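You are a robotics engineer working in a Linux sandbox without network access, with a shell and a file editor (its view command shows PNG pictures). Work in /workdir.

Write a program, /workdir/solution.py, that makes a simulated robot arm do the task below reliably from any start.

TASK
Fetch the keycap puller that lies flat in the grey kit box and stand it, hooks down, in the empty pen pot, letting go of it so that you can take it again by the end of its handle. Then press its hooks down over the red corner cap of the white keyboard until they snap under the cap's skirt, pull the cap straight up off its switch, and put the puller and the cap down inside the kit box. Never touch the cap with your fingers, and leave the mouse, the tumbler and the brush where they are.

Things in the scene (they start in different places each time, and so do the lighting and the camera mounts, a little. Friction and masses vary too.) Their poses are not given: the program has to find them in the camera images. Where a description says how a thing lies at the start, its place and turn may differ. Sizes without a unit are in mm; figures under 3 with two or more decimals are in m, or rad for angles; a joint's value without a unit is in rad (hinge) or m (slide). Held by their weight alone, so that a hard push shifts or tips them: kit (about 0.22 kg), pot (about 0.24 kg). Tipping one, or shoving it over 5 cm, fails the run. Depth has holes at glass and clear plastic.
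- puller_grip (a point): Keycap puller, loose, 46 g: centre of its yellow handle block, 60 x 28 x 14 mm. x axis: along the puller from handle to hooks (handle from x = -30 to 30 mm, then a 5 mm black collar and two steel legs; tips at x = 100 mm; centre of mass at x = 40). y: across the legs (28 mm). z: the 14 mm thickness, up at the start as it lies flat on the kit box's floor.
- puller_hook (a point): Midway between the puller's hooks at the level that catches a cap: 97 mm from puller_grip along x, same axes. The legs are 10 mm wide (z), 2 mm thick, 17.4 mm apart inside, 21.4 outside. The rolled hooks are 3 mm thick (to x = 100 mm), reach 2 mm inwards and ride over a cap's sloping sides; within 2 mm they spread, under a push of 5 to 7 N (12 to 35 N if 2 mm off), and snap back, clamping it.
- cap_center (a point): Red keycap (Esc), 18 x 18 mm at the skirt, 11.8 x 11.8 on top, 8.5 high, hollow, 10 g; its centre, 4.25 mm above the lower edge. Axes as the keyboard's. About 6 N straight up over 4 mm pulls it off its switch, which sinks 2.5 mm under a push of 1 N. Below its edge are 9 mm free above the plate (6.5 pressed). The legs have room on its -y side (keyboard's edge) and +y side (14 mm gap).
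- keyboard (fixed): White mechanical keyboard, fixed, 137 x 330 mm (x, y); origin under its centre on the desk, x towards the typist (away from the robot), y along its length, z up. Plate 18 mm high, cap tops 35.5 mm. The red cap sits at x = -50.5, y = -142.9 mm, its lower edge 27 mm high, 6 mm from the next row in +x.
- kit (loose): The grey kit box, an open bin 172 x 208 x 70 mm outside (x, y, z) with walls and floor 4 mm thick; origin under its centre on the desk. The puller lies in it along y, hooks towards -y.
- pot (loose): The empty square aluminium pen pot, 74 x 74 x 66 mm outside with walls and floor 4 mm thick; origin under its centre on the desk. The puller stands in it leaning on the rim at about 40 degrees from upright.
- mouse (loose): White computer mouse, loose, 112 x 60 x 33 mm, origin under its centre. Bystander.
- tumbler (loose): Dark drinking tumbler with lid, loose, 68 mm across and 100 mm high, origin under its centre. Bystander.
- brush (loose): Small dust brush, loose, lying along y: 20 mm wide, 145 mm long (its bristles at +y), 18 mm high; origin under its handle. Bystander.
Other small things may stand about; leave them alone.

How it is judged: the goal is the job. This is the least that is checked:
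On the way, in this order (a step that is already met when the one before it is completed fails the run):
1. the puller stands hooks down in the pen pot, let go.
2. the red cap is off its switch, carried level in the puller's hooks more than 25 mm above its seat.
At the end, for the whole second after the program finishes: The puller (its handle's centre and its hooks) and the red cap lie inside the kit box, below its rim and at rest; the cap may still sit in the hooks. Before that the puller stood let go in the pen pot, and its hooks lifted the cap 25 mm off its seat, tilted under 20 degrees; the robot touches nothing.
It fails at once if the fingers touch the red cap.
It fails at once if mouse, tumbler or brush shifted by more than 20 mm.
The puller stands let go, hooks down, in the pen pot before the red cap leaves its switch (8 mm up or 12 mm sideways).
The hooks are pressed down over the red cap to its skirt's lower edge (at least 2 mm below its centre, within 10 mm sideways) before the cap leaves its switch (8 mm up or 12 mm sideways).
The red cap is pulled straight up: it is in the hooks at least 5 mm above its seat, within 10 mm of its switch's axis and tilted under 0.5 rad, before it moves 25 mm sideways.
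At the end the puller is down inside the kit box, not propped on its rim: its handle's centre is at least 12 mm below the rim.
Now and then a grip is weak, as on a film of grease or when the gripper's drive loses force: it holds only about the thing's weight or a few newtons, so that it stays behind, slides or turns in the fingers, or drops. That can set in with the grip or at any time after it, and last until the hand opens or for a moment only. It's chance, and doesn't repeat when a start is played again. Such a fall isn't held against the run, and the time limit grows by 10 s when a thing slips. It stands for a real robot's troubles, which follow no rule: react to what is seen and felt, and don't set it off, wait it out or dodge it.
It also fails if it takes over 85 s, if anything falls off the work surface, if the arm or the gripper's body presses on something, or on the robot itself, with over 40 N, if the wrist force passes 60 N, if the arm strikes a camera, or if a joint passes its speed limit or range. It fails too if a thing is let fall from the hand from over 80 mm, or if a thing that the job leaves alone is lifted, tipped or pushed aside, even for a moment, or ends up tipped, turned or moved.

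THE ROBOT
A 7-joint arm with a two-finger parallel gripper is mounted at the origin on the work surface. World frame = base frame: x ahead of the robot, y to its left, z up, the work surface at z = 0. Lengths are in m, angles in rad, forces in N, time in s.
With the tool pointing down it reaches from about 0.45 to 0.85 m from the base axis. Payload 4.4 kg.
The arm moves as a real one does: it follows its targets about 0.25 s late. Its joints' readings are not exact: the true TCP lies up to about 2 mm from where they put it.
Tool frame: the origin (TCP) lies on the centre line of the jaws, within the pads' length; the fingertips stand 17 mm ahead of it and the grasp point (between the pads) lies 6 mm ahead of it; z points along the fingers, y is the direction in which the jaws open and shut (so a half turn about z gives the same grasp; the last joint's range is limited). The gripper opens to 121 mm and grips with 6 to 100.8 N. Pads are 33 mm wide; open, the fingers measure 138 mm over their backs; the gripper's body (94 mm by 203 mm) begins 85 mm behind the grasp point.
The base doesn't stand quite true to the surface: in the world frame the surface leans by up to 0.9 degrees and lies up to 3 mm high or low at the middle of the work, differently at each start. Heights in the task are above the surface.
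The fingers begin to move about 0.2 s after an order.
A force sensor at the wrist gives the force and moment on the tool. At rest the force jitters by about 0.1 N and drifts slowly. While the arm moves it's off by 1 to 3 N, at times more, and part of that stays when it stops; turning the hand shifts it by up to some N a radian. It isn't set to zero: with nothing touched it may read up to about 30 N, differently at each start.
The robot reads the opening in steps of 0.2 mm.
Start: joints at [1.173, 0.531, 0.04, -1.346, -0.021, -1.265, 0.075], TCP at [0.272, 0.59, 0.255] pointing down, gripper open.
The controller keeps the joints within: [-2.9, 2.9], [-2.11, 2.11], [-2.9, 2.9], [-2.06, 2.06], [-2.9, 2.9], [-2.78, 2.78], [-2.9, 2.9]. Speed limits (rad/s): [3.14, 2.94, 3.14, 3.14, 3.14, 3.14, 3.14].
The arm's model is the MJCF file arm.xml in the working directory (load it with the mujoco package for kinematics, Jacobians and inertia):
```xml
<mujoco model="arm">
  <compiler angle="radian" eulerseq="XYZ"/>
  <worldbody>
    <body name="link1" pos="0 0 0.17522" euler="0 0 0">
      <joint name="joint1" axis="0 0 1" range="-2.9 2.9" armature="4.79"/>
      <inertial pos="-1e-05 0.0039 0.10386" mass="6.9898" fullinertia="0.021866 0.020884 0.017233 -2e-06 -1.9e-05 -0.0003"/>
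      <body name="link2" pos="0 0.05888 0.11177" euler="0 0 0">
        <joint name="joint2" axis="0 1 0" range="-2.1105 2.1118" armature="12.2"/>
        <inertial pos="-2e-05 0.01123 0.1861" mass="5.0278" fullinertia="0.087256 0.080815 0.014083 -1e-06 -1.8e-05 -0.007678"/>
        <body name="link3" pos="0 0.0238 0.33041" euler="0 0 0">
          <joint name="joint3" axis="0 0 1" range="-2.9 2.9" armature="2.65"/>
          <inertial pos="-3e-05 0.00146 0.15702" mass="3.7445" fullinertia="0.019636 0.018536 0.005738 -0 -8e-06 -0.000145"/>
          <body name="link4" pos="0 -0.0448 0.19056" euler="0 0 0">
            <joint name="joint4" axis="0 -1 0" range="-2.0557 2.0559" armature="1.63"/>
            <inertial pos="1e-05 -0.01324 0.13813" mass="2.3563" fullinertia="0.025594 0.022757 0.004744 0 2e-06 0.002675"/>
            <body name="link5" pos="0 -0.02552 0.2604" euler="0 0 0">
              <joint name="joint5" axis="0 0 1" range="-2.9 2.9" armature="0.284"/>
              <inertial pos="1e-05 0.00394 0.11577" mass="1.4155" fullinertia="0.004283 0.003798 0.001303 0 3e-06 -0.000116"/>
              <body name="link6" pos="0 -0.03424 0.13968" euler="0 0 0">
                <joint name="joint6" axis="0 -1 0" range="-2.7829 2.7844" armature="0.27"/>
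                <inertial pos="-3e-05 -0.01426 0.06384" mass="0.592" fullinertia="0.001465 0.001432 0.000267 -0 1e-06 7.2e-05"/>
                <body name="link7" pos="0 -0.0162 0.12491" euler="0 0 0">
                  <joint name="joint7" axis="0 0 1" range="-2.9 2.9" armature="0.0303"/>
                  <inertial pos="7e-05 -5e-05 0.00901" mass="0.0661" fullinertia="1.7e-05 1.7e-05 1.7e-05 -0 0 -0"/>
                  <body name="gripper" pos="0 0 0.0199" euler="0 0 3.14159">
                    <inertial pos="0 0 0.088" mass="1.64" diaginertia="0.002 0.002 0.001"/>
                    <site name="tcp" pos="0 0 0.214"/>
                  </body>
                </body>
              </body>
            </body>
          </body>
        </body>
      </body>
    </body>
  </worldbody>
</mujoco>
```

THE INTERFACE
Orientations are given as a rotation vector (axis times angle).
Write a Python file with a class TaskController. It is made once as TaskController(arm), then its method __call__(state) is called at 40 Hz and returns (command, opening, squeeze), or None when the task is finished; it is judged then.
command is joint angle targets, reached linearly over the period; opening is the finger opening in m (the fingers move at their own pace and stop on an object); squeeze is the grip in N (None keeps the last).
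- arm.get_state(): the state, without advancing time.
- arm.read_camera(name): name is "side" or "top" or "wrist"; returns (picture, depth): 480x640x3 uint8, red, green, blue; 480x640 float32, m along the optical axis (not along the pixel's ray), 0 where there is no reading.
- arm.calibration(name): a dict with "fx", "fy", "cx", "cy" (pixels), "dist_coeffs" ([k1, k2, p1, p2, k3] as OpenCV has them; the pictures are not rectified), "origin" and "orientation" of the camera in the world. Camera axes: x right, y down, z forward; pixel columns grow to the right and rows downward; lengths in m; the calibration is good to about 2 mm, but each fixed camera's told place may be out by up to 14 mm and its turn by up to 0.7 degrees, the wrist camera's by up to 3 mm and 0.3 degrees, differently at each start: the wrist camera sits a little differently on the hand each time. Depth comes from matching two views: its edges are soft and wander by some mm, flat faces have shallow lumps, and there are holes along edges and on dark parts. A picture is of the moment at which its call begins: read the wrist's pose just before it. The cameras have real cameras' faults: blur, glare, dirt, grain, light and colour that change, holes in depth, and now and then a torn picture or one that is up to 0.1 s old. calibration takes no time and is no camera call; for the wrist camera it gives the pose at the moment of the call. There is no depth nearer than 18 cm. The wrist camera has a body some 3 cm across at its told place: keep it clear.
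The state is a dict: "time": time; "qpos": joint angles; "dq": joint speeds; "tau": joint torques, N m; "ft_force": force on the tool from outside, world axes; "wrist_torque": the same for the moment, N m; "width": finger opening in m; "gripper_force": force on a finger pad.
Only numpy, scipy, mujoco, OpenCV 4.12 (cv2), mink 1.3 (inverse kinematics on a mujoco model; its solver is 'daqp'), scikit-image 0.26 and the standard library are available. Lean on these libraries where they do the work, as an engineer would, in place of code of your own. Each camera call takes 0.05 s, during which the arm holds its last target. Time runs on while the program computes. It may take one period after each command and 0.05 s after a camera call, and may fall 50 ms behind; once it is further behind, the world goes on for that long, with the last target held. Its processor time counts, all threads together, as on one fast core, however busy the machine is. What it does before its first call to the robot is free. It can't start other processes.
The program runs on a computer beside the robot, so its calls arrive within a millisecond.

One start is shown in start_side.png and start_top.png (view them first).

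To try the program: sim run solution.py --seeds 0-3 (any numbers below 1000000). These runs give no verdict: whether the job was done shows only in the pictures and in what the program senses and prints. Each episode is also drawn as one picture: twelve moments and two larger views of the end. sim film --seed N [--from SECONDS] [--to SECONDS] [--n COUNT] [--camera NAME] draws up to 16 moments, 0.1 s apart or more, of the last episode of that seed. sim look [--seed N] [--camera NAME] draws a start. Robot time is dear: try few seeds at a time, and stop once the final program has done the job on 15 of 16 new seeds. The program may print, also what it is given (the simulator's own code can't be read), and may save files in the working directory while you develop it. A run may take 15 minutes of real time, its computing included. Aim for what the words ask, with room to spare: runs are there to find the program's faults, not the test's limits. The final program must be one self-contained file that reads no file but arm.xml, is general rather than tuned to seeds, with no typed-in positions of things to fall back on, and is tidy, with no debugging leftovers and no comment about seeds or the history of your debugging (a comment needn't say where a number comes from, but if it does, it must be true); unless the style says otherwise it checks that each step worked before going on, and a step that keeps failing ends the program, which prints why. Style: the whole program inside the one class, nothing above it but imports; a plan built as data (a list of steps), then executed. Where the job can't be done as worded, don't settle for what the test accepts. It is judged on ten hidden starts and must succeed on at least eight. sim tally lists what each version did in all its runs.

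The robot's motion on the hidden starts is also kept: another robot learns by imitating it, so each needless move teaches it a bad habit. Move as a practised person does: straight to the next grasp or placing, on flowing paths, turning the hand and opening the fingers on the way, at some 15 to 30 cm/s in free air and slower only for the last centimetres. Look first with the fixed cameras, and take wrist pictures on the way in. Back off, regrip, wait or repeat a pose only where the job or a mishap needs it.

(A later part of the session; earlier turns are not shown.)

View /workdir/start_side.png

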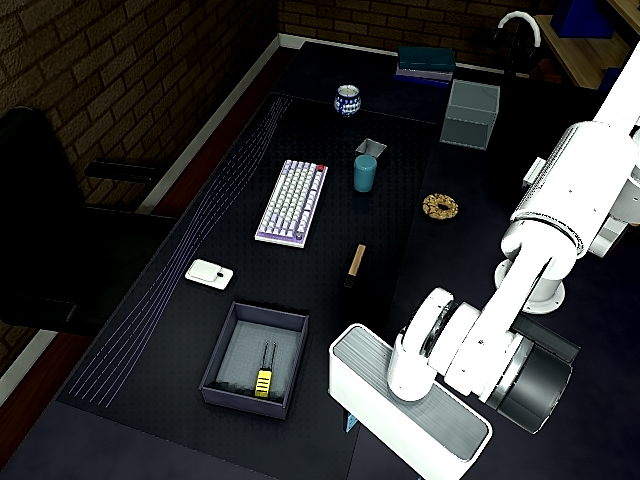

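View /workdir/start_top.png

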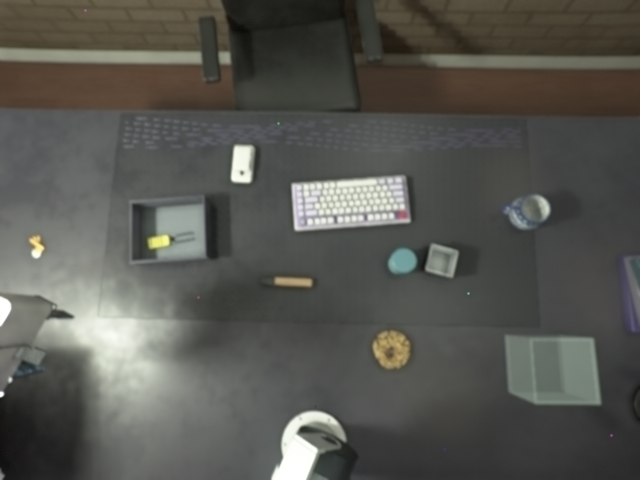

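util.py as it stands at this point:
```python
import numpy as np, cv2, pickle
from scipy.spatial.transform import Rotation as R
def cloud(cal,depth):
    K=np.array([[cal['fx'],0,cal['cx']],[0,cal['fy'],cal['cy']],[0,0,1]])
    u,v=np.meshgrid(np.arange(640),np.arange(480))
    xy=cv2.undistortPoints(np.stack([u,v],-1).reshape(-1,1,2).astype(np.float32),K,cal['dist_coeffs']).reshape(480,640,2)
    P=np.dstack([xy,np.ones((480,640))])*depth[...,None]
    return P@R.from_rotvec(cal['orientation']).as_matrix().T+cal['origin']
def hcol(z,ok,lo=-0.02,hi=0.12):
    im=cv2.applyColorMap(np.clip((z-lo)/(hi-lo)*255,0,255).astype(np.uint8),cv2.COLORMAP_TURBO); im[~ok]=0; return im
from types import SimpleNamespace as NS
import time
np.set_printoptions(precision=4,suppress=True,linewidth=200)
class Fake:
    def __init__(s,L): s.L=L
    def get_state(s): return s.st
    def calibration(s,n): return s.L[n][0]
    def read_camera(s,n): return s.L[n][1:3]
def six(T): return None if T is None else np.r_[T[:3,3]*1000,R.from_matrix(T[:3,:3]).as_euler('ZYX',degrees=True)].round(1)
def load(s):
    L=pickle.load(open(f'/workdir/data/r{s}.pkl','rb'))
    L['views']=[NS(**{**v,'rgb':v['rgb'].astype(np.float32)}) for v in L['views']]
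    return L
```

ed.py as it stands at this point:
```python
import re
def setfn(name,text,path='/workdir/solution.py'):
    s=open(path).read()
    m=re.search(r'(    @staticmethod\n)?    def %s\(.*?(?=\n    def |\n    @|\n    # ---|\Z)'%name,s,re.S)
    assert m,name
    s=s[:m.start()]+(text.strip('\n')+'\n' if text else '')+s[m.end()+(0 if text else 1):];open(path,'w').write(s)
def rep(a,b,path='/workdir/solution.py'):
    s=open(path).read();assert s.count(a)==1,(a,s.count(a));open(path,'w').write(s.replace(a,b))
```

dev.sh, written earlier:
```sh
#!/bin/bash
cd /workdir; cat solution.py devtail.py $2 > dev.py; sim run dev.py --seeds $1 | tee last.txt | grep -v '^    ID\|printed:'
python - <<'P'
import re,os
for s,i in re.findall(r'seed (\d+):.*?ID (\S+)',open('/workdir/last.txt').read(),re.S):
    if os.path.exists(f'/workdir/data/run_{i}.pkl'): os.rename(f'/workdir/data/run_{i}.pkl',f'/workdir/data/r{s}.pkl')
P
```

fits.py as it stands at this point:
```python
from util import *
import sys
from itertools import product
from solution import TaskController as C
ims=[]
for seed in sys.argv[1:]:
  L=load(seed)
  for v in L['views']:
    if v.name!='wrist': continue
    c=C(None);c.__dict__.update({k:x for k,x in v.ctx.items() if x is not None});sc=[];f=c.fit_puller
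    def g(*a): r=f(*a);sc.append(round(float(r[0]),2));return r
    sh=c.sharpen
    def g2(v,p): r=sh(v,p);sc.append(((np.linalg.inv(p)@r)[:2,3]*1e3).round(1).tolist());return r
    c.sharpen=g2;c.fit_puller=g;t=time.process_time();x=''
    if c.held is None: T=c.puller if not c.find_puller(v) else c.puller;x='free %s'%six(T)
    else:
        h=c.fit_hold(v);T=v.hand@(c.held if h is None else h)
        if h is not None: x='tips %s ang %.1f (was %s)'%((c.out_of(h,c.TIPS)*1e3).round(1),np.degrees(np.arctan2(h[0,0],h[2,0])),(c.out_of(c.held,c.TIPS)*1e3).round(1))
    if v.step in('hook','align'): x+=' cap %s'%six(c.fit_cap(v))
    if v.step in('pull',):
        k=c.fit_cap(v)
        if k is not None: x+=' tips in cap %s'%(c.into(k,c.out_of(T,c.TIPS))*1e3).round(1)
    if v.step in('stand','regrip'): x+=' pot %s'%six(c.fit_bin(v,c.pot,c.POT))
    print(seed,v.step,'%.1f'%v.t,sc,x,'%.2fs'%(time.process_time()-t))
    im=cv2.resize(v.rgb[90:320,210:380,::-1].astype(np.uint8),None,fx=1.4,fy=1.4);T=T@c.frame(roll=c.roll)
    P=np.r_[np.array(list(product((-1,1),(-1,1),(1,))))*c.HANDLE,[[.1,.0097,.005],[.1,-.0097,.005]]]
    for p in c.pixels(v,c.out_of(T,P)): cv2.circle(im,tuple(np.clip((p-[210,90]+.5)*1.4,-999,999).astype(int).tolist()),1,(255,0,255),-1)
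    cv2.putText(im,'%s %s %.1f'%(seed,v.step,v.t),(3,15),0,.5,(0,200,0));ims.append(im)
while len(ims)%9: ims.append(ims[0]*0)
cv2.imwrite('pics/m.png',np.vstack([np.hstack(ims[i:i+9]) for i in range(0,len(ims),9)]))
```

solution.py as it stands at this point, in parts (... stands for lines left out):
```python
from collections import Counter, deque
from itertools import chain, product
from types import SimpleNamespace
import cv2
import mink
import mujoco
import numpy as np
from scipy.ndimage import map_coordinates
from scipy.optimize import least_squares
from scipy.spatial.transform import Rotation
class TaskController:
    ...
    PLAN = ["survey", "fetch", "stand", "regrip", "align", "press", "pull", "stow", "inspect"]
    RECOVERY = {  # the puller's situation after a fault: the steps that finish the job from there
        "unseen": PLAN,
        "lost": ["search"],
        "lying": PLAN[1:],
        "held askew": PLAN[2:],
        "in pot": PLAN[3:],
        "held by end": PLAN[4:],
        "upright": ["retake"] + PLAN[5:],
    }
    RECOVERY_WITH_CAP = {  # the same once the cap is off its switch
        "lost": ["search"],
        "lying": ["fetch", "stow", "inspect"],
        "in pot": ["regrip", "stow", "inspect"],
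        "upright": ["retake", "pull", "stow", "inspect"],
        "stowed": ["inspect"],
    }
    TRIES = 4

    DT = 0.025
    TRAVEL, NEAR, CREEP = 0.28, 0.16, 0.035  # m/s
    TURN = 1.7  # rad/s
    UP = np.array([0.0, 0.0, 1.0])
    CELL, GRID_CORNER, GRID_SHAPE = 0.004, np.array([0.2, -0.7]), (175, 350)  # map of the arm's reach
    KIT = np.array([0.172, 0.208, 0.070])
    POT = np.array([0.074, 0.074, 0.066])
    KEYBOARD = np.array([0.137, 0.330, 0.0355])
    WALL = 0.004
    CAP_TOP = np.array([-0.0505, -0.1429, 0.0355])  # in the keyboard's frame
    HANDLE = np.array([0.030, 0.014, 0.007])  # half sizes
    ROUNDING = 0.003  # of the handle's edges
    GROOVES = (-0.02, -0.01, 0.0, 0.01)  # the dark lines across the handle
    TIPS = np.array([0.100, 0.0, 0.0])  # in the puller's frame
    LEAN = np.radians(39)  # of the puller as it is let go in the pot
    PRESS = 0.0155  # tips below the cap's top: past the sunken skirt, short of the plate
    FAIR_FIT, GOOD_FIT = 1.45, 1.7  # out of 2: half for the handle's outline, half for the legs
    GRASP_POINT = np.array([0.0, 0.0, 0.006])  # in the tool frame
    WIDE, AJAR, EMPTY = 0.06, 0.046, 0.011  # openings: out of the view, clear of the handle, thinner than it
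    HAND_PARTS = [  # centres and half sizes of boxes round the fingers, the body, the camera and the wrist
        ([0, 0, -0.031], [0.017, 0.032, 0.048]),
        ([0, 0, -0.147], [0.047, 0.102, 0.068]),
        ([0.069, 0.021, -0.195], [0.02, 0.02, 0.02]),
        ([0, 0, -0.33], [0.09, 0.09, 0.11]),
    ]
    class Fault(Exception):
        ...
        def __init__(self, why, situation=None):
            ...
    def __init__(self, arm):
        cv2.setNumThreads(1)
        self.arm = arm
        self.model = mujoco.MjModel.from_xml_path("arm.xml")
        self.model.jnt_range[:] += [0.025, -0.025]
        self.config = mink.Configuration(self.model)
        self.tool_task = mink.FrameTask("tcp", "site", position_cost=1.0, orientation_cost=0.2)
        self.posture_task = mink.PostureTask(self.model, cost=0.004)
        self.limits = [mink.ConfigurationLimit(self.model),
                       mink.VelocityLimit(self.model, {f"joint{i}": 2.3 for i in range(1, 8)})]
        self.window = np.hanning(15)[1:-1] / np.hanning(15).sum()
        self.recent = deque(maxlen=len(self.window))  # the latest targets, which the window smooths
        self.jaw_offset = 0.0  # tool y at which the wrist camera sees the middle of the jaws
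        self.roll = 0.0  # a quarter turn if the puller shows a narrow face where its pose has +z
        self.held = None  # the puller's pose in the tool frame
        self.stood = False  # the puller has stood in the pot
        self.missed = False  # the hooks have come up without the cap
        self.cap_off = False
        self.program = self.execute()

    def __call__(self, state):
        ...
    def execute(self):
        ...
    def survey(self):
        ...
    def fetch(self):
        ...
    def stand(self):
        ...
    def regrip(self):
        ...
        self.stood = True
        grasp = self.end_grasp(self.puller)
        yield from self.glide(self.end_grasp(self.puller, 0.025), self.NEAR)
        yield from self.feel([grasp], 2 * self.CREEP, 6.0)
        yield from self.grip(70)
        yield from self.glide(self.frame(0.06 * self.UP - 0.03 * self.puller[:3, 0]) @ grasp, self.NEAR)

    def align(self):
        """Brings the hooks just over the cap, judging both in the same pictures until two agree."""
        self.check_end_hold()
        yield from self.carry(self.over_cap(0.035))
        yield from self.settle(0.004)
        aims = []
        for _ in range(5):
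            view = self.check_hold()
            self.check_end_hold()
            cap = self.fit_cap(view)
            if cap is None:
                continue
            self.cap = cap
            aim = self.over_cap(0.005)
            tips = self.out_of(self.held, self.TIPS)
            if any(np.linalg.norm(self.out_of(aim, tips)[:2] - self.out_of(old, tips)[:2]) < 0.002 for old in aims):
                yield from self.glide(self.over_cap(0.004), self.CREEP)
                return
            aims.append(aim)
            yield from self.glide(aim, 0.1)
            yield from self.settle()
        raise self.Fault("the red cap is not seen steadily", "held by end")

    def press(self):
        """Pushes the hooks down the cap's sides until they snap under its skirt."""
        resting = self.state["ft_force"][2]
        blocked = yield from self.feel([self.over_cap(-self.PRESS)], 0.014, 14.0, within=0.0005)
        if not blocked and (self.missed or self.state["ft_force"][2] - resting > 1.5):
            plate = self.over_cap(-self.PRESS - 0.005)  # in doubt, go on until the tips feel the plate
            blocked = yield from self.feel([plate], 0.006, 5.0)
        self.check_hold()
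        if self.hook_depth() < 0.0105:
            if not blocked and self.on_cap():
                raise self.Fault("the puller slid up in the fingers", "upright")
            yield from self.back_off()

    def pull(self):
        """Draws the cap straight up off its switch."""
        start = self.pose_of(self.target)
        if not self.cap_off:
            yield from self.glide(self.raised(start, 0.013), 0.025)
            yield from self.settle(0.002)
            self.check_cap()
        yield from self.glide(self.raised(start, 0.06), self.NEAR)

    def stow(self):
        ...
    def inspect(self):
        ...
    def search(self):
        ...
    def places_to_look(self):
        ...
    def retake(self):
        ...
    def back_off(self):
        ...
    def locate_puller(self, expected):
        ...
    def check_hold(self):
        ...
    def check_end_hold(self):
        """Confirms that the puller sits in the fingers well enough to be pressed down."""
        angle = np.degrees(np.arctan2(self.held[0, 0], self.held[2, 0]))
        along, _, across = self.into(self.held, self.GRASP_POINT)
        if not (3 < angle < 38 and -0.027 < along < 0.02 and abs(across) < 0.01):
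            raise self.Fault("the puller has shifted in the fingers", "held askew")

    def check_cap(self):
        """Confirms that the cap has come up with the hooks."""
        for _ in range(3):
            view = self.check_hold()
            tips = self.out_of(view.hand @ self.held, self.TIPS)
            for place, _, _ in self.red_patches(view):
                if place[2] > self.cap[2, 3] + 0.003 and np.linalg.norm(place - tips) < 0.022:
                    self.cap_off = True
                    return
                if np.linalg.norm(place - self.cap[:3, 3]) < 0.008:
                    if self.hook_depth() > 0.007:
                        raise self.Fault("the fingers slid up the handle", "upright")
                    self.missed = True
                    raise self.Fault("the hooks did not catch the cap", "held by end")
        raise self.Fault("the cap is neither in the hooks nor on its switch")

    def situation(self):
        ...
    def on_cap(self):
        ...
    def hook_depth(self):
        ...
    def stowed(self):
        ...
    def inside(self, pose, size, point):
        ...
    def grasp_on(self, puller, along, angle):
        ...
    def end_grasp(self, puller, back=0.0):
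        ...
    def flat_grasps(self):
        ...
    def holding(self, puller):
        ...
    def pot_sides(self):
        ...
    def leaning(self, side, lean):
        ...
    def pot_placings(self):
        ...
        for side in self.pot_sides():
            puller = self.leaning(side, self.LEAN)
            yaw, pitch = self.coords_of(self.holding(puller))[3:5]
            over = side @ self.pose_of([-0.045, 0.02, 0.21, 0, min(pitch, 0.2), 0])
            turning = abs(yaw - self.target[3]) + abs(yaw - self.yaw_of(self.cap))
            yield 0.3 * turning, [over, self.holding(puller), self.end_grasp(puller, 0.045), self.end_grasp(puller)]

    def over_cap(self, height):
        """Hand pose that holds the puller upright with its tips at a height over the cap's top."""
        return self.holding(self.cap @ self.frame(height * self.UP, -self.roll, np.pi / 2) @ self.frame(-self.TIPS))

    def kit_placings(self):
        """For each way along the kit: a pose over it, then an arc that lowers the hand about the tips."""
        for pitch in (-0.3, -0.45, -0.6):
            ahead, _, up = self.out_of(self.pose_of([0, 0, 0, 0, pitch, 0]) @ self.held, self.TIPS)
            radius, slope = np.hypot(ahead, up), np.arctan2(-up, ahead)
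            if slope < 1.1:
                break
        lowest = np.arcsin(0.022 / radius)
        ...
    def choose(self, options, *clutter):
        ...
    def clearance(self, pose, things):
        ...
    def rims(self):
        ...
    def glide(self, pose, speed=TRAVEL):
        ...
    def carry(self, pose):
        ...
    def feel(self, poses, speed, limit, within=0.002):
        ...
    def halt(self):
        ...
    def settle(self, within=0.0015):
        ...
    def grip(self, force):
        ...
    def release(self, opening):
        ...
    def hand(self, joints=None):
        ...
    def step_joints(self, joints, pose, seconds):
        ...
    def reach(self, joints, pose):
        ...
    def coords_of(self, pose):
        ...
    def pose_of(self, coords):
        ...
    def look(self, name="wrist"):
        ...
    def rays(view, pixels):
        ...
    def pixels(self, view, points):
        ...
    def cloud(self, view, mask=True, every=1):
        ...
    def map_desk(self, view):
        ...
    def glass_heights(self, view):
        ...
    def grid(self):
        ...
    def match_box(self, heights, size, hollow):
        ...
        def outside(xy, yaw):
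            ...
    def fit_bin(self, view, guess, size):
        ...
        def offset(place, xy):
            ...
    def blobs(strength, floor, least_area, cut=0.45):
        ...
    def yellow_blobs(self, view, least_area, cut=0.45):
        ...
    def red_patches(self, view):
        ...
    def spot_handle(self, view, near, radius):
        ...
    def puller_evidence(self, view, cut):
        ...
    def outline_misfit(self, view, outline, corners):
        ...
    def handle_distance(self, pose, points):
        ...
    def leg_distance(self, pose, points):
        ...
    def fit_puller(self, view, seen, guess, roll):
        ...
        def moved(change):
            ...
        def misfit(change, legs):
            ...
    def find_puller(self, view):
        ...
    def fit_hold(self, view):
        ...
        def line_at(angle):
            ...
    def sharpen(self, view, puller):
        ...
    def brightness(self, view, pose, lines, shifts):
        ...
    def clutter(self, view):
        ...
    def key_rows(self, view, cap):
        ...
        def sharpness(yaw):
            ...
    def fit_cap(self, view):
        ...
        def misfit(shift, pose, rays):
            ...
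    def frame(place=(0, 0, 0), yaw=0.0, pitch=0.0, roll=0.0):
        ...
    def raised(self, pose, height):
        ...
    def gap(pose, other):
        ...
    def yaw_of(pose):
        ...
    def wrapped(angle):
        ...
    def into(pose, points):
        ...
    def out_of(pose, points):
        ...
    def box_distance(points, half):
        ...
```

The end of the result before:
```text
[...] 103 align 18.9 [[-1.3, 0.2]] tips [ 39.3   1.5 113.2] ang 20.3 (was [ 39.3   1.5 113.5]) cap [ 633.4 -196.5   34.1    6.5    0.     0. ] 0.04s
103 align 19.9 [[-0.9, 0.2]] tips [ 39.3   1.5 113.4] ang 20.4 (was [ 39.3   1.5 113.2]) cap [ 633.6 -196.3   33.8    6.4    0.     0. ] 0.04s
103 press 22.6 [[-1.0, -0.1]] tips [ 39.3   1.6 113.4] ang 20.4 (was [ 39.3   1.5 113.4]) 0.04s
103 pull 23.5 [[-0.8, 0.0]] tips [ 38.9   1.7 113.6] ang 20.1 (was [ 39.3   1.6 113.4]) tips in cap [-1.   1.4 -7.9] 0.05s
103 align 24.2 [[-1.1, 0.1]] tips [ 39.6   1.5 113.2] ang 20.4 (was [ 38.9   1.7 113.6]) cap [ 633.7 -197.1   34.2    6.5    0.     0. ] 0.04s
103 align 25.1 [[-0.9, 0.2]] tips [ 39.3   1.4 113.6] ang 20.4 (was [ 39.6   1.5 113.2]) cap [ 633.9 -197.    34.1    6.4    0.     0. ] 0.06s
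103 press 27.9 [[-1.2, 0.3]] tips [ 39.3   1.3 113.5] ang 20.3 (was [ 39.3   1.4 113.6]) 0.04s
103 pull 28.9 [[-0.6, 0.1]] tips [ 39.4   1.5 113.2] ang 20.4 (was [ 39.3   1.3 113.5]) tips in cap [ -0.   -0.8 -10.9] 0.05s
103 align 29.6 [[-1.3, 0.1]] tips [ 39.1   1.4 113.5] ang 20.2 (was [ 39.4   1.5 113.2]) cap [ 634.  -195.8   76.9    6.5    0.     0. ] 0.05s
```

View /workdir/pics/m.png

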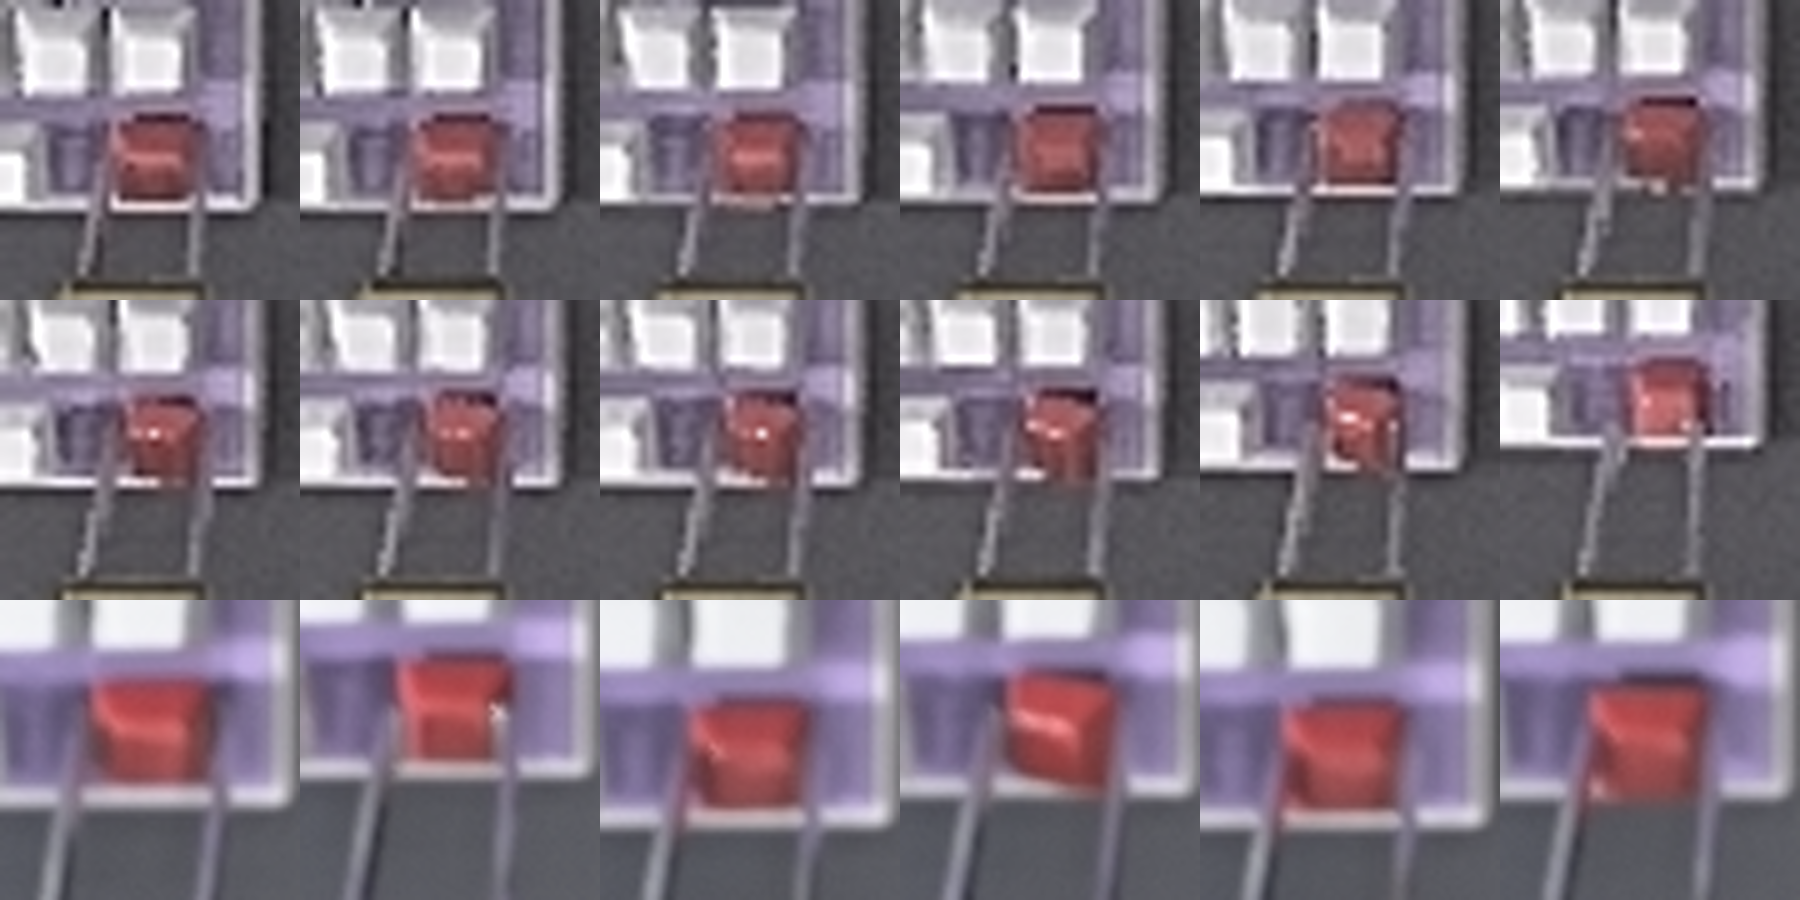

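```bash
cd /workdir; export OPENBLAS_NUM_THREADS=1; cat > bias.py <<'E'
from util import *
from solution import TaskController as C
from scipy.ndimage import map_coordinates,gaussian_filter1d
import sys
def ctl(v): k=C(None);k.__dict__.update({a:x for a,x in v.ctx.items() if x is not None});return k
def prof(c,v,K,img,xs,ys,z):
    X,Y=np.meshgrid(xs,ys);p=c.pixels(v,c.out_of(K,np.c_[X.ravel(),Y.ravel(),np.full(X.size,z)]));return map_coordinates(img,p.T[::-1],order=1).reshape(X.shape).mean(1)
def cues(v,K):
    c=ctl(v);k=c.fit_cap(v);o=[c.into(K,k[:3,3])[1]]
    r,g,b=cv2.split(v.rgb);ys=np.arange(-.014,.014,.00005)
    p=prof(c,v,K,(r-g)/(r+g+10),np.linspace(.002,.007,8),ys,-.0085);hi=p[abs(ys)<.006].mean();L=ys[p>(hi+p[:30].mean())/2].min();Rr=ys[p>(hi+p[-30:].mean())/2].max();o.append((L+Rr)/2)
    ys=np.arange(-.028,-.010,.00005);p=prof(c,v,K,g,np.linspace(0,.03,30),ys,-.0175);d=gaussian_filter1d(p,10,order=1);i=d[:200].argmax();j=i+d[i:i+140].argmin();o+=[ys[i]+.0221,ys[j]+.0181]
    P=c.into(K,c.cloud(v));m=(abs(P[:,0]-.003)<.004)&(abs(P[:,1])<.013)&(P[:,2]>-.005)&(P[:,2]<.002);o.append(P[m,1].mean())
    return np.array(o)*1e3
np.set_printoptions(precision=1,sign=' ',floatmode='fixed');E=[]
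for s in sys.argv[1:]:
    L=load(s);V=[v for v in L['views'] if v.name=='wrist']
    for i,v in enumerate(V):
        if v.step!='pull' or V[i-1].step!='press' or V[i-2].step!='align': continue
        c=ctl(v);a,b=ctl(V[i-1]).fit_cap(V[i-1]),c.fit_cap(v);K=v.ctx['cap']
        if a is None or b is None or b[2,3]-K[2,3]<.003 or K[2,3]>.06: continue
        e=-(c.into(v.hand,b[:3,3])[1]-c.into(V[i-1].hand,a[:3,3])[1])*1e3
        hy=np.mean([ctl(u).fit_hold(u)[1,3] for u in(V[i-3],V[i-2],v)]);h=v.ctx['held'].copy();h[1,3]=hy
        tip=c.into(K,c.out_of(V[i-1].hand@h,c.TIPS))[1]*1e3;true=tip-e
        tr=[x[1] for x in L['trace'] if V[i-2].t<x[1]['time']<V[i-1].t+.3];W=np.array([np.r_[x['ft_force'],x['wrist_torque']] for x in tr]);dW=W[-8:].mean(0)-W[20:32].mean(0)
        E.append(np.r_[cues(V[i-3],K)-true,cues(V[i-2],K)-true]);print(s.rjust(5),'offset %5.1f'%e,'Fy %5.1f Mx %5.2f'%(dW[1],dW[3]),E[-1][:5],E[-1][5:])
print('hull, ratio, rim out, rim in, depth\nmean',np.mean(E,0),'\nstd ',np.std(E,0))
E
python bias.py 1 2 4 6 7 8 9 11 12 14 103d
```

```text
    1 offset   0.2 Fy  -0.2 Mx  0.01 [-0.3 -0.1 -0.4 -0.3 -0.2] [-0.1 -0.1 -0.5 -0.2 -0.8]
    2 offset   0.6 Fy  -0.7 Mx -0.03 [-0.2 -0.1 -0.8 -0.7 -0.8] [ 0.5  0.4 -0.7 -0.3 -1.0]
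    4 offset   0.6 Fy  -0.7 Mx -0.29 [ 0.4  0.3 -0.7 -0.3 -0.5] [ 0.5  0.2 -0.9 -0.2 -0.2]
    6 offset   0.4 Fy  -0.5 Mx -0.21 [-0.3 -0.4 -1.1 -0.5 -0.5] [ 0.3 -0.2 -0.7 -0.4 -0.8]
    7 offset   0.5 Fy  -0.7 Mx -0.24 [-0.1 -0.1 -0.8 -0.5 -0.8] [ 0.0 -0.1 -0.8 -0.6 -0.7]
    8 offset   0.4 Fy  -0.6 Mx -0.15 [ 0.5  0.1 -1.1 -0.5 -1.3] [ 0.3  0.2 -1.1 -0.5 -1.4]
    9 offset  -0.1 Fy   0.3 Mx  0.00 [-0.6 -0.8 -1.2 -1.1 -1.5] [-0.2 -0.5 -1.1 -0.8 -0.6]
   11 offset   0.2 Fy  -0.4 Mx -0.19 [ 0.8  0.6 -0.6 -0.0 -2.0] [ 0.1 -0.1 -1.5 -1.0 -0.8]
   12 offset   0.0 Fy   0.2 Mx  0.01 [-0.1 -0.3 -0.9 -0.4 -0.5] [ 0.0 -0.3 -0.8 -0.3 -0.0]
   14 offset   0.5 Fy  -0.6 Mx -0.21 [-0.1 -0.6 -0.7 -0.5 -0.6] [ 0.4 -0.2 -0.7 -0.4 -0.7]
 103d offset  -0.5 Fy   0.2 Mx  0.00 [-0.4 -0.7 -1.1 -0.7 -1.1] [-0.2 -0.4 -1.0 -0.8 -1.4]
hull, ratio, rim out, rim in, depth
mean [-0.0 -0.2 -0.9 -0.5 -0.9  0.1 -0.1 -0.9 -0.5 -0.8] 
std  [ 0.4  0.4  0.2  0.3  0.5  0.2  0.3  0.2  0.2  0.4]
```

```bash
cd /workdir; export OPENBLAS_NUM_THREADS=1; cat > drift.py <<'E'
from util import *
from solution import TaskController as C
from itertools import groupby
import sys
c=C(None);np.set_printoptions(precision=2,sign=' ',floatmode='fixed')
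for s in sys.argv[1:]:
    L=load(s)
    for k,g in groupby(L['trace'],key=lambda x:x[0]):
        if k!='pull': continue
        g=list(g);v=[v for v in L['views'] if v.t<=g[0][1]['time']][-1];K,h=v.ctx['cap'],v.ctx['held']
        P=np.array([c.into(K,c.out_of(c.hand(x[1]['qpos'])@h,c.TIPS)) for x in g])*1e3;F=np.array([x[1]['ft_force'] for x in g])
        m=(P[:,2]>-11.5)&(P[:,2]<-7.5)
        if m.any(): print(s.rjust(5),'start',P[0],'in pull',P[m].mean(0)[:2],'F',F[m].mean(0)-F[-8:].mean(0),'dq',(g[-14][3][0]-g[0][3][0])*1e2)
E
python drift.py 0 1 4 6 7 8 9 11 12 14 2 103d
```

```text
    0 start [  0.00   0.06 -15.83] in pull [-0.21 -0.01] F [-0.29  0.55 -2.94] dq [-0.14 -4.42  0.23  4.69 -0.04 -9.10 -0.41]
    1 start [ -0.00   0.09 -13.42] in pull [-0.32  0.35] F [-0.20  0.21 -3.21] dq [-0.01 -0.76  0.03  1.72 -0.05 -2.47 -0.30]
    4 start [ -0.09   0.03 -13.49] in pull [-0.39  0.14] F [-0.36 -0.68 -2.90] dq [-0.06 -1.09  0.12  1.33 -0.06 -2.42 -0.12]
    6 start [ -0.09   0.00 -13.53] in pull [-0.41  0.16] F [-0.27 -0.59 -3.86] dq [-0.06 -1.11  0.12  1.33 -0.05 -2.44 -0.14]
    7 start [ -0.05  -0.12 -13.51] in pull [-0.52 -0.18] F [-0.56 -0.62 -2.65] dq [-0.03 -1.14  0.07  1.31 -0.04 -2.45  0.04]
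    8 start [ -0.06   0.06 -13.47] in pull [-0.45  0.14] F [-0.11 -1.00 -3.46] dq [-0.06 -1.38  0.09  1.24  0.01 -2.61 -0.24]
    9 start [ -0.07   0.10 -13.47] in pull [-0.35  0.27] F [-0.04  0.06 -2.15] dq [ 0.01 -1.19 -0.02  1.29  0.05 -2.47 -0.26]
   11 start [ -0.14   0.00 -13.48] in pull [-0.54  0.05] F [-0.00 -0.99 -3.16] dq [-0.02 -1.37  0.04  1.29 -0.04 -2.65  0.06]
   12 start [ -0.08   0.02 -13.46] in pull [-0.38  0.15] F [ 0.04 -0.33 -2.58] dq [ 0.03 -1.24 -0.05  1.29  0.06 -2.52 -0.21]
   14 start [ -0.06   0.02 -13.50] in pull [-0.37  0.21] F [-0.02 -0.50 -3.12] dq [-0.10 -1.15  0.19  1.29 -0.07 -2.43 -0.27]
    2 start [ -0.00  -0.08 -11.44] in pull [-0.39  0.02] F [ 0.21 -0.77 -0.33] dq [-0.04 -0.94  0.07  0.96 -0.03 -1.90 -0.01]
    2 start [ -0.06  -0.12 -17.90] in pull [-0.20 -0.07] F [ 0.07  0.01 -0.10] dq [-0.03 -1.02  0.06  0.99 -0.02 -2.01 -0.02]
    2 start [  0.04   0.09 -18.11] in pull [-0.05  0.54] F [-0.11  0.06  0.20] dq [-0.05 -0.99  0.08  1.05 -0.04 -2.05 -0.01]
    2 start [ -0.05  -0.03 -18.01] in pull [-0.18  0.00] F [-0.28 -0.51 -3.55] dq [-0.03 -1.25  0.05  1.23 -0.02 -2.49 -0.04]
 103d start [ -0.02  -0.11 -11.50] in pull [-0.36  0.10] F [ 0.35 -0.38 -0.63] dq [-0.01 -0.74  0.02  1.09 -0.01 -1.82 -0.18]
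 103d start [  0.06   0.04 -17.48] in pull [ 0.06  0.54] F [-0.05  0.05  0.35] dq [-0.04 -0.82  0.09  1.10 -0.06 -1.92 -0.15]
 103d start [ -0.07  -0.23 -17.90] in pull [ 0.02  0.30] F [-0.01  0.01  0.35] dq [-0.05 -0.82  0.11  1.10 -0.07 -1.92 -0.15]
 103d start [ -0.05  -0.02 -18.51] in pull [ 0.20  0.34] F [-0.04 -0.02  0.12] dq [-0.07 -0.56  0.15  1.32 -0.11 -1.88 -0.13]
 103d start [ -0.02  -0.22 -18.60] in pull [-0.10 -0.17] F [-0.25  0.10  0.35] dq [-0.06 -0.74  0.13  1.82 -0.11 -2.55 -0.21]
```

```bash
cd /workdir; export OPENBLAS_NUM_THREADS=1; python - <<'E'
from ed import *
setfn('align','''
    def align(self):
        """Centres the hooks just over the cap: a millimetre to one side and only one of them catches."""
        self.check_end_hold()
        yield from self.carry(self.over_cap(0.035))
        yield from self.settle(0.004)
        for looks in (1, 3, 3, 3):
            offset = self.sight_cap(looks)
            if offset is None:
                continue
            if np.linalg.norm(offset - 0.005 * self.UP) < 0.004:
                yield from self.glide(self.over_cap(0.004), self.CREEP)
                return
            yield from self.glide(self.over_cap(0.005), 0.1)
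            yield from self.settle(0.002)
        raise self.Fault("the red cap is not seen steadily", "held by end")
''')
rep('''    def check_cap(self):''','''    def sight_cap(self, looks):
        """Measures hooks and cap in the same pictures. Returns the tips' place in the cap's frame, or None."""
        sightings = []
        for _ in range(looks):
            view = self.check_hold()
            self.check_end_hold()
            cap = self.fit_cap(view)
            if cap is not None:
                sightings.append((cap, self.held))
        if not sightings:
            return None

        def offset(cap, held):
            return self.into(cap, self.out_of(view.hand @ held, self.TIPS))

        cap, held = sorted(sightings, key=lambda sighting: offset(*sighting)[1])[len(sightings) // 2]
        if self.misses and cap[2, 3] > self.cap[2, 3] + 0.01:
            self.cap_off = True
            raise self.Fault("the cap has come along after all", "held by end")
        self.cap, self.held = cap, held
        return offset(cap, held)

    def check_cap(self):''')
rep('''        "stowed": ["inspect"],''','''        "held by end": ["stow", "inspect"],
        "stowed": ["inspect"],''')
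rep('''(self.missed or self.state["ft_force"][2] - resting > 1.5):
            plate = self.over_cap(-self.PRESS - 0.005)  # in doubt, go on until the tips feel the plate
            blocked = yield from self.feel([plate], 0.006, 5.0)
''','''self.state["ft_force"][2] - resting > 1.5:  # still riding on the skirt
            blocked = yield from self.feel([self.over_cap(-self.PRESS - 0.002)], 0.006, 5.0, within=0.0005)
''')
rep("self.missed = True","self.misses += 1")
rep("self.missed = False  # the hooks have","self.misses = 0  # how often the hooks have")
rep("self.raised(start, 0.013), 0.025","self.raised(start, self.hook_depth()), 0.025")
setfn('over_cap','''
    def over_cap(self, height):
        """Hand pose that holds the puller upright with its tips at a height over the cap's top."""
        aside = (0, -0.0006, 0.0006)[self.misses % 3]  # after a miss, favour each hook in turn
        tips = self.TRIM + [0, aside, height]
        return self.holding(self.cap @ self.frame(tips, -self.roll, np.pi / 2) @ self.frame(-self.TIPS))
''')
rep("    FAIR_FIT,","    TRIM = np.array([0.0003, -0.0005, 0.0])  # of the aim, against the sighting's bias and the arm's drift as it reverses\n    FAIR_FIT,")
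rep("# of the aim, against the sighting's bias and the arm's drift as it reverses","# offsets the sighting's bias and the arm's drift as it reverses")
rep("V[i-3]","V[i-5]",'bias.py') if False else None
E
awk 'length>120{print FNR}' solution.py; ./dev.sh 103,4,9; python bias.py 103 4 9 | head -3 | cut -c1-40; python drift.py 103 4 9 | cut -c1-90; python verify.py 103 4 9
```

```text
seed 103: ran (26.47 s, 0.27 s of it while the program computed)
  peaks (forces smoothed over 0.04 s; joint_speed as a share of its limit): {'wrist_N': 4.99, 'joint_speed': 0.58}
    Done: the puller and the cap lie in the kit box.
    survey 0.0 | fetch 0.3 | stand 4.9 | regrip 9.5 | align 12.9 | press 15.8 | pull 17.6 | stow 19.0 | inspect 24.5
seed 4: ran (26.47 s, 0.17 s of it while the program computed)
  peaks (forces smoothed over 0.04 s; joint_speed as a share of its limit): {'wrist_N': 5.22, 'joint_speed': 0.54}
    Done: the puller and the cap lie in the kit box.
    survey 0.0 | fetch 0.2 | stand 4.8 | regrip 9.9 | align 13.3 | press 15.7 | pull 17.5 | stow 18.8 | inspect 24.5
seed 9: ran (27.96 s, 0.21 s of it while the program computed)
  peaks (forces smoothed over 0.04 s; joint_speed as a share of its limit): {'wrist_N': 4.78, 'joint_speed': 0.5}
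    Done: the puller and the cap lie in the kit box.
    survey 0.0 | fetch 0.3 | stand 5.0 | regrip 10.8 | align 14.2 | press 17.0 | pull 18.8 | stow 20.1 | inspect 26.0
seed 4 drawn, picture: /workdir/pics/film_38_4.png
seed 9 drawn, picture: /workdir/pics/film_38_9.png
seed 103 drawn, picture: /workdir/pics/film_38_103.png
3 run
  103 offset   0.3 Fy  -0.4 Mx -0.19 [ 0
    4 offset   0.7 Fy  -0.7 Mx -0.28 [ 1
    9 offset  -0.2 Fy   0.3 Mx -0.01 [ 0
  103 start [  0.22  -0.47 -15.08] in pull [ 0.02 -0.32] F [ 0.10 -0.79 -4.00] dq [-0.02 -
    4 start [  0.26  -0.44 -15.02] in pull [ 0.03 -0.37] F [ 0.06 -1.04 -2.87] dq [-0.06 -
    9 start [  0.25  -0.41 -15.03] in pull [ 0.07 -0.31] F [-0.11 -0.11 -2.55] dq [ 0.00 -
103 pot [ 1.4 -0.9  0.8] tilt [8. 2.] tips [ -0.7  -1.4 -11.1] F [0.9 1.  2.4] kit [ 0.  -0.3 -0.3] handle [-1.6 37.7 10.9]
4 pot [2.8 1.5 0.8] tilt [8. 5.] tips [ -0.1  -1.7 -11.6] F [0.6 1.8 2.4] kit [ 0.8 -5.6  1.2] handle [-0.5 41.3 10.2]
9 pot [2.3 0.2 1.8] tilt [0. 5.] tips [ -1.   -0.3 -11. ] F [0.5 0.6 2.9] kit [ 1.8  2.  -1.6] handle [ -0.2 -39.2  11.4]
```

```bash
cd /workdir; export OPENBLAS_NUM_THREADS=1; python fits.py 103 4 9 | grep -E 'align|press|pull' | sed 's/(was[^)]*)//' | cut -c1-150; python - <<'E'
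from util import *
from solution import TaskController as C
from scipy.ndimage import map_coordinates
c=C(None);rows=[]
for s,n in(('103d',1),('103d',2),('103',0),('4',0),('9',0)):
    V=[v for v in load(s)['views'] if v.name=='wrist'];i=[k for k,v in enumerate(V) if v.step=='press'][n];h=V[i].ctx['held'];print(s,six(V[i].hand),six(V[i].hand@h@c.frame(c.TIPS))[:3],six(V[i].ctx['cap']));col=[]
    for v in V[i-1:i+2]:
        X,Y=np.meshgrid(np.linspace(.125,.06,380),np.linspace(.015,-.015,360),indexing='ij');p=c.pixels(v,c.out_of(v.hand@h,np.c_[X.ravel(),Y.ravel(),np.full(X.size,.005)])).reshape(380,360,2).astype(np.float32)
        im=cv2.remap(np.clip(v.rgb[...,::-1]*1.4,0,255).astype(np.uint8),p,None,cv2.INTER_CUBIC)
        for y in(-10.7,-8.7,8.7,10.7): im[::8,int(180+y*12)]=(0,255,0)
        col.append(im)
    rows.append(np.vstack(col))
cv2.imwrite('pics/m.png',np.hstack(rows))
E
```

View /workdir/pics/m.png

```text
103 align 14.7 [[-1.4, 0.3]] tips [ 38.9   1.  113.6] ang 20.1  cap [ 633.5 -197.1   34.     6.5    0.     0. ] 0.04s
103 align 15.6 [[-0.8, 0.8]] tips [ 39.1   1.  113.7] ang 20.3  cap [ 633.9 -196.5   34.     6.4    0.     0. ] 0.05s
103 align 15.6 [[-1.2, 0.4]] tips [ 39.6   1.1 113.6] ang 20.5  cap [ 633.9 -196.5   34.1    6.4    0.     0. ] 0.04s
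103 align 15.6 [[-1.3, 0.4]] tips [ 39.1   1.1 113.6] ang 20.3  cap [ 634.1 -196.6   34.3    6.4    0.     0. ] 0.05s
103 press 17.6 [[-1.3, 0.5]] tips [ 38.8   1.  113.6] ang 20.0  0.04s
103 pull 18.6 [[-1.3, 0.4]] tips [ 38.5   0.9 113.6] ang 19.9  tips in cap [ -0.7  -1.4 -11.1] 0.05s
4 align 14.6 [[-1.5, 0.7]] tips [ 39.5  -1.2 114. ] ang 19.9  cap [ 574.5 -262.5   35.8   -6.7    0.     0. ] 0.04s
4 align 15.4 [[-0.5, 0.7]] tips [ 39.3  -1.3 114. ] ang 19.9  cap [ 575.3 -262.2   36.1   -6.8    0.     0. ] 0.05s
4 align 15.4 [[-1.0, 0.8]] tips [ 39.4  -1.1 113.5] ang 20.0  cap [ 575.2 -262.3   36.1   -6.8    0.     0. ] 0.04s
4 align 15.4 [[-1.6, 0.8]] tips [ 39.4  -1.2 113.3] ang 20.0  cap [ 575.4 -262.3   36.1   -6.8    0.     0. ] 0.05s
4 press 17.5 [[-1.5, 0.3]] tips [ 39.7  -0.9 113.5] ang 20.2  0.04s
4 pull 18.5 [[-0.6, 0.6]] tips [ 39.4  -1.3 113.9] ang 19.9  tips in cap [ -0.1  -1.7 -11.6] 0.05s
9 align 15.9 [[-1.8, -0.1]] tips [ 38.1   0.9 113. ] ang 19.9  cap [ 559.3 -191.5   37.1    5.1    0.     0. ] 0.04s
9 align 16.8 [[-2.0, -0.1]] tips [ 38.2   1.  112.9] ang 19.9  cap [ 559.9 -191.1   37.3    5.     0.     0. ] 0.05s
9 align 16.8 [[-2.1, -0.0]] tips [ 38.3   0.9 112.9] ang 19.9  cap [ 559.7 -191.1   36.9    5.     0.     0. ] 0.05s
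9 align 16.8 [[-1.7, 0.0]] tips [ 37.9   0.8 113.1] ang 19.7  cap [ 559.9 -191.1   37.2    5.     0.     0. ] 0.05s
9 press 18.8 [[-1.0, 0.0]] tips [ 37.7   0.9 113.6] ang 19.5  0.03s
9 pull 19.8 [[-1.8, 0.5]] tips [ 37.9   0.7 113. ] ang 19.7  tips in cap [ -1.   -0.3 -11. ] 0.05s
103d [ 636.1 -194.5  136.3    6.4   20.4  180. ] [ 633.6 -196.3   16.3] [ 633.6 -196.3   33.8    6.4    0.     0. ]
103d [ 636.3 -195.4  136.3    6.4   20.4  180. ] [ 633.9 -197.2   16.2] [ 633.9 -197.    34.1    6.4    0.     0. ]
103 [ 636.9 -195.6  139.4    6.4   20.3 -180. ] [ 634.4 -197.    19.3] [ 634.1 -196.6   34.3    6.4    0.     0. ]
4 [ 577.2 -264.2  141.    -6.8   20.  -180. ] [ 575.6 -262.8   21.1] [ 575.4 -262.3   36.1   -6.8    0.     0. ]
9 [ 562.5 -190.4  141.1    5.    20.  -180. ] [ 560.  -191.5   21.9] [ 559.7 -191.1   36.9    5.     0.     0. ]
```

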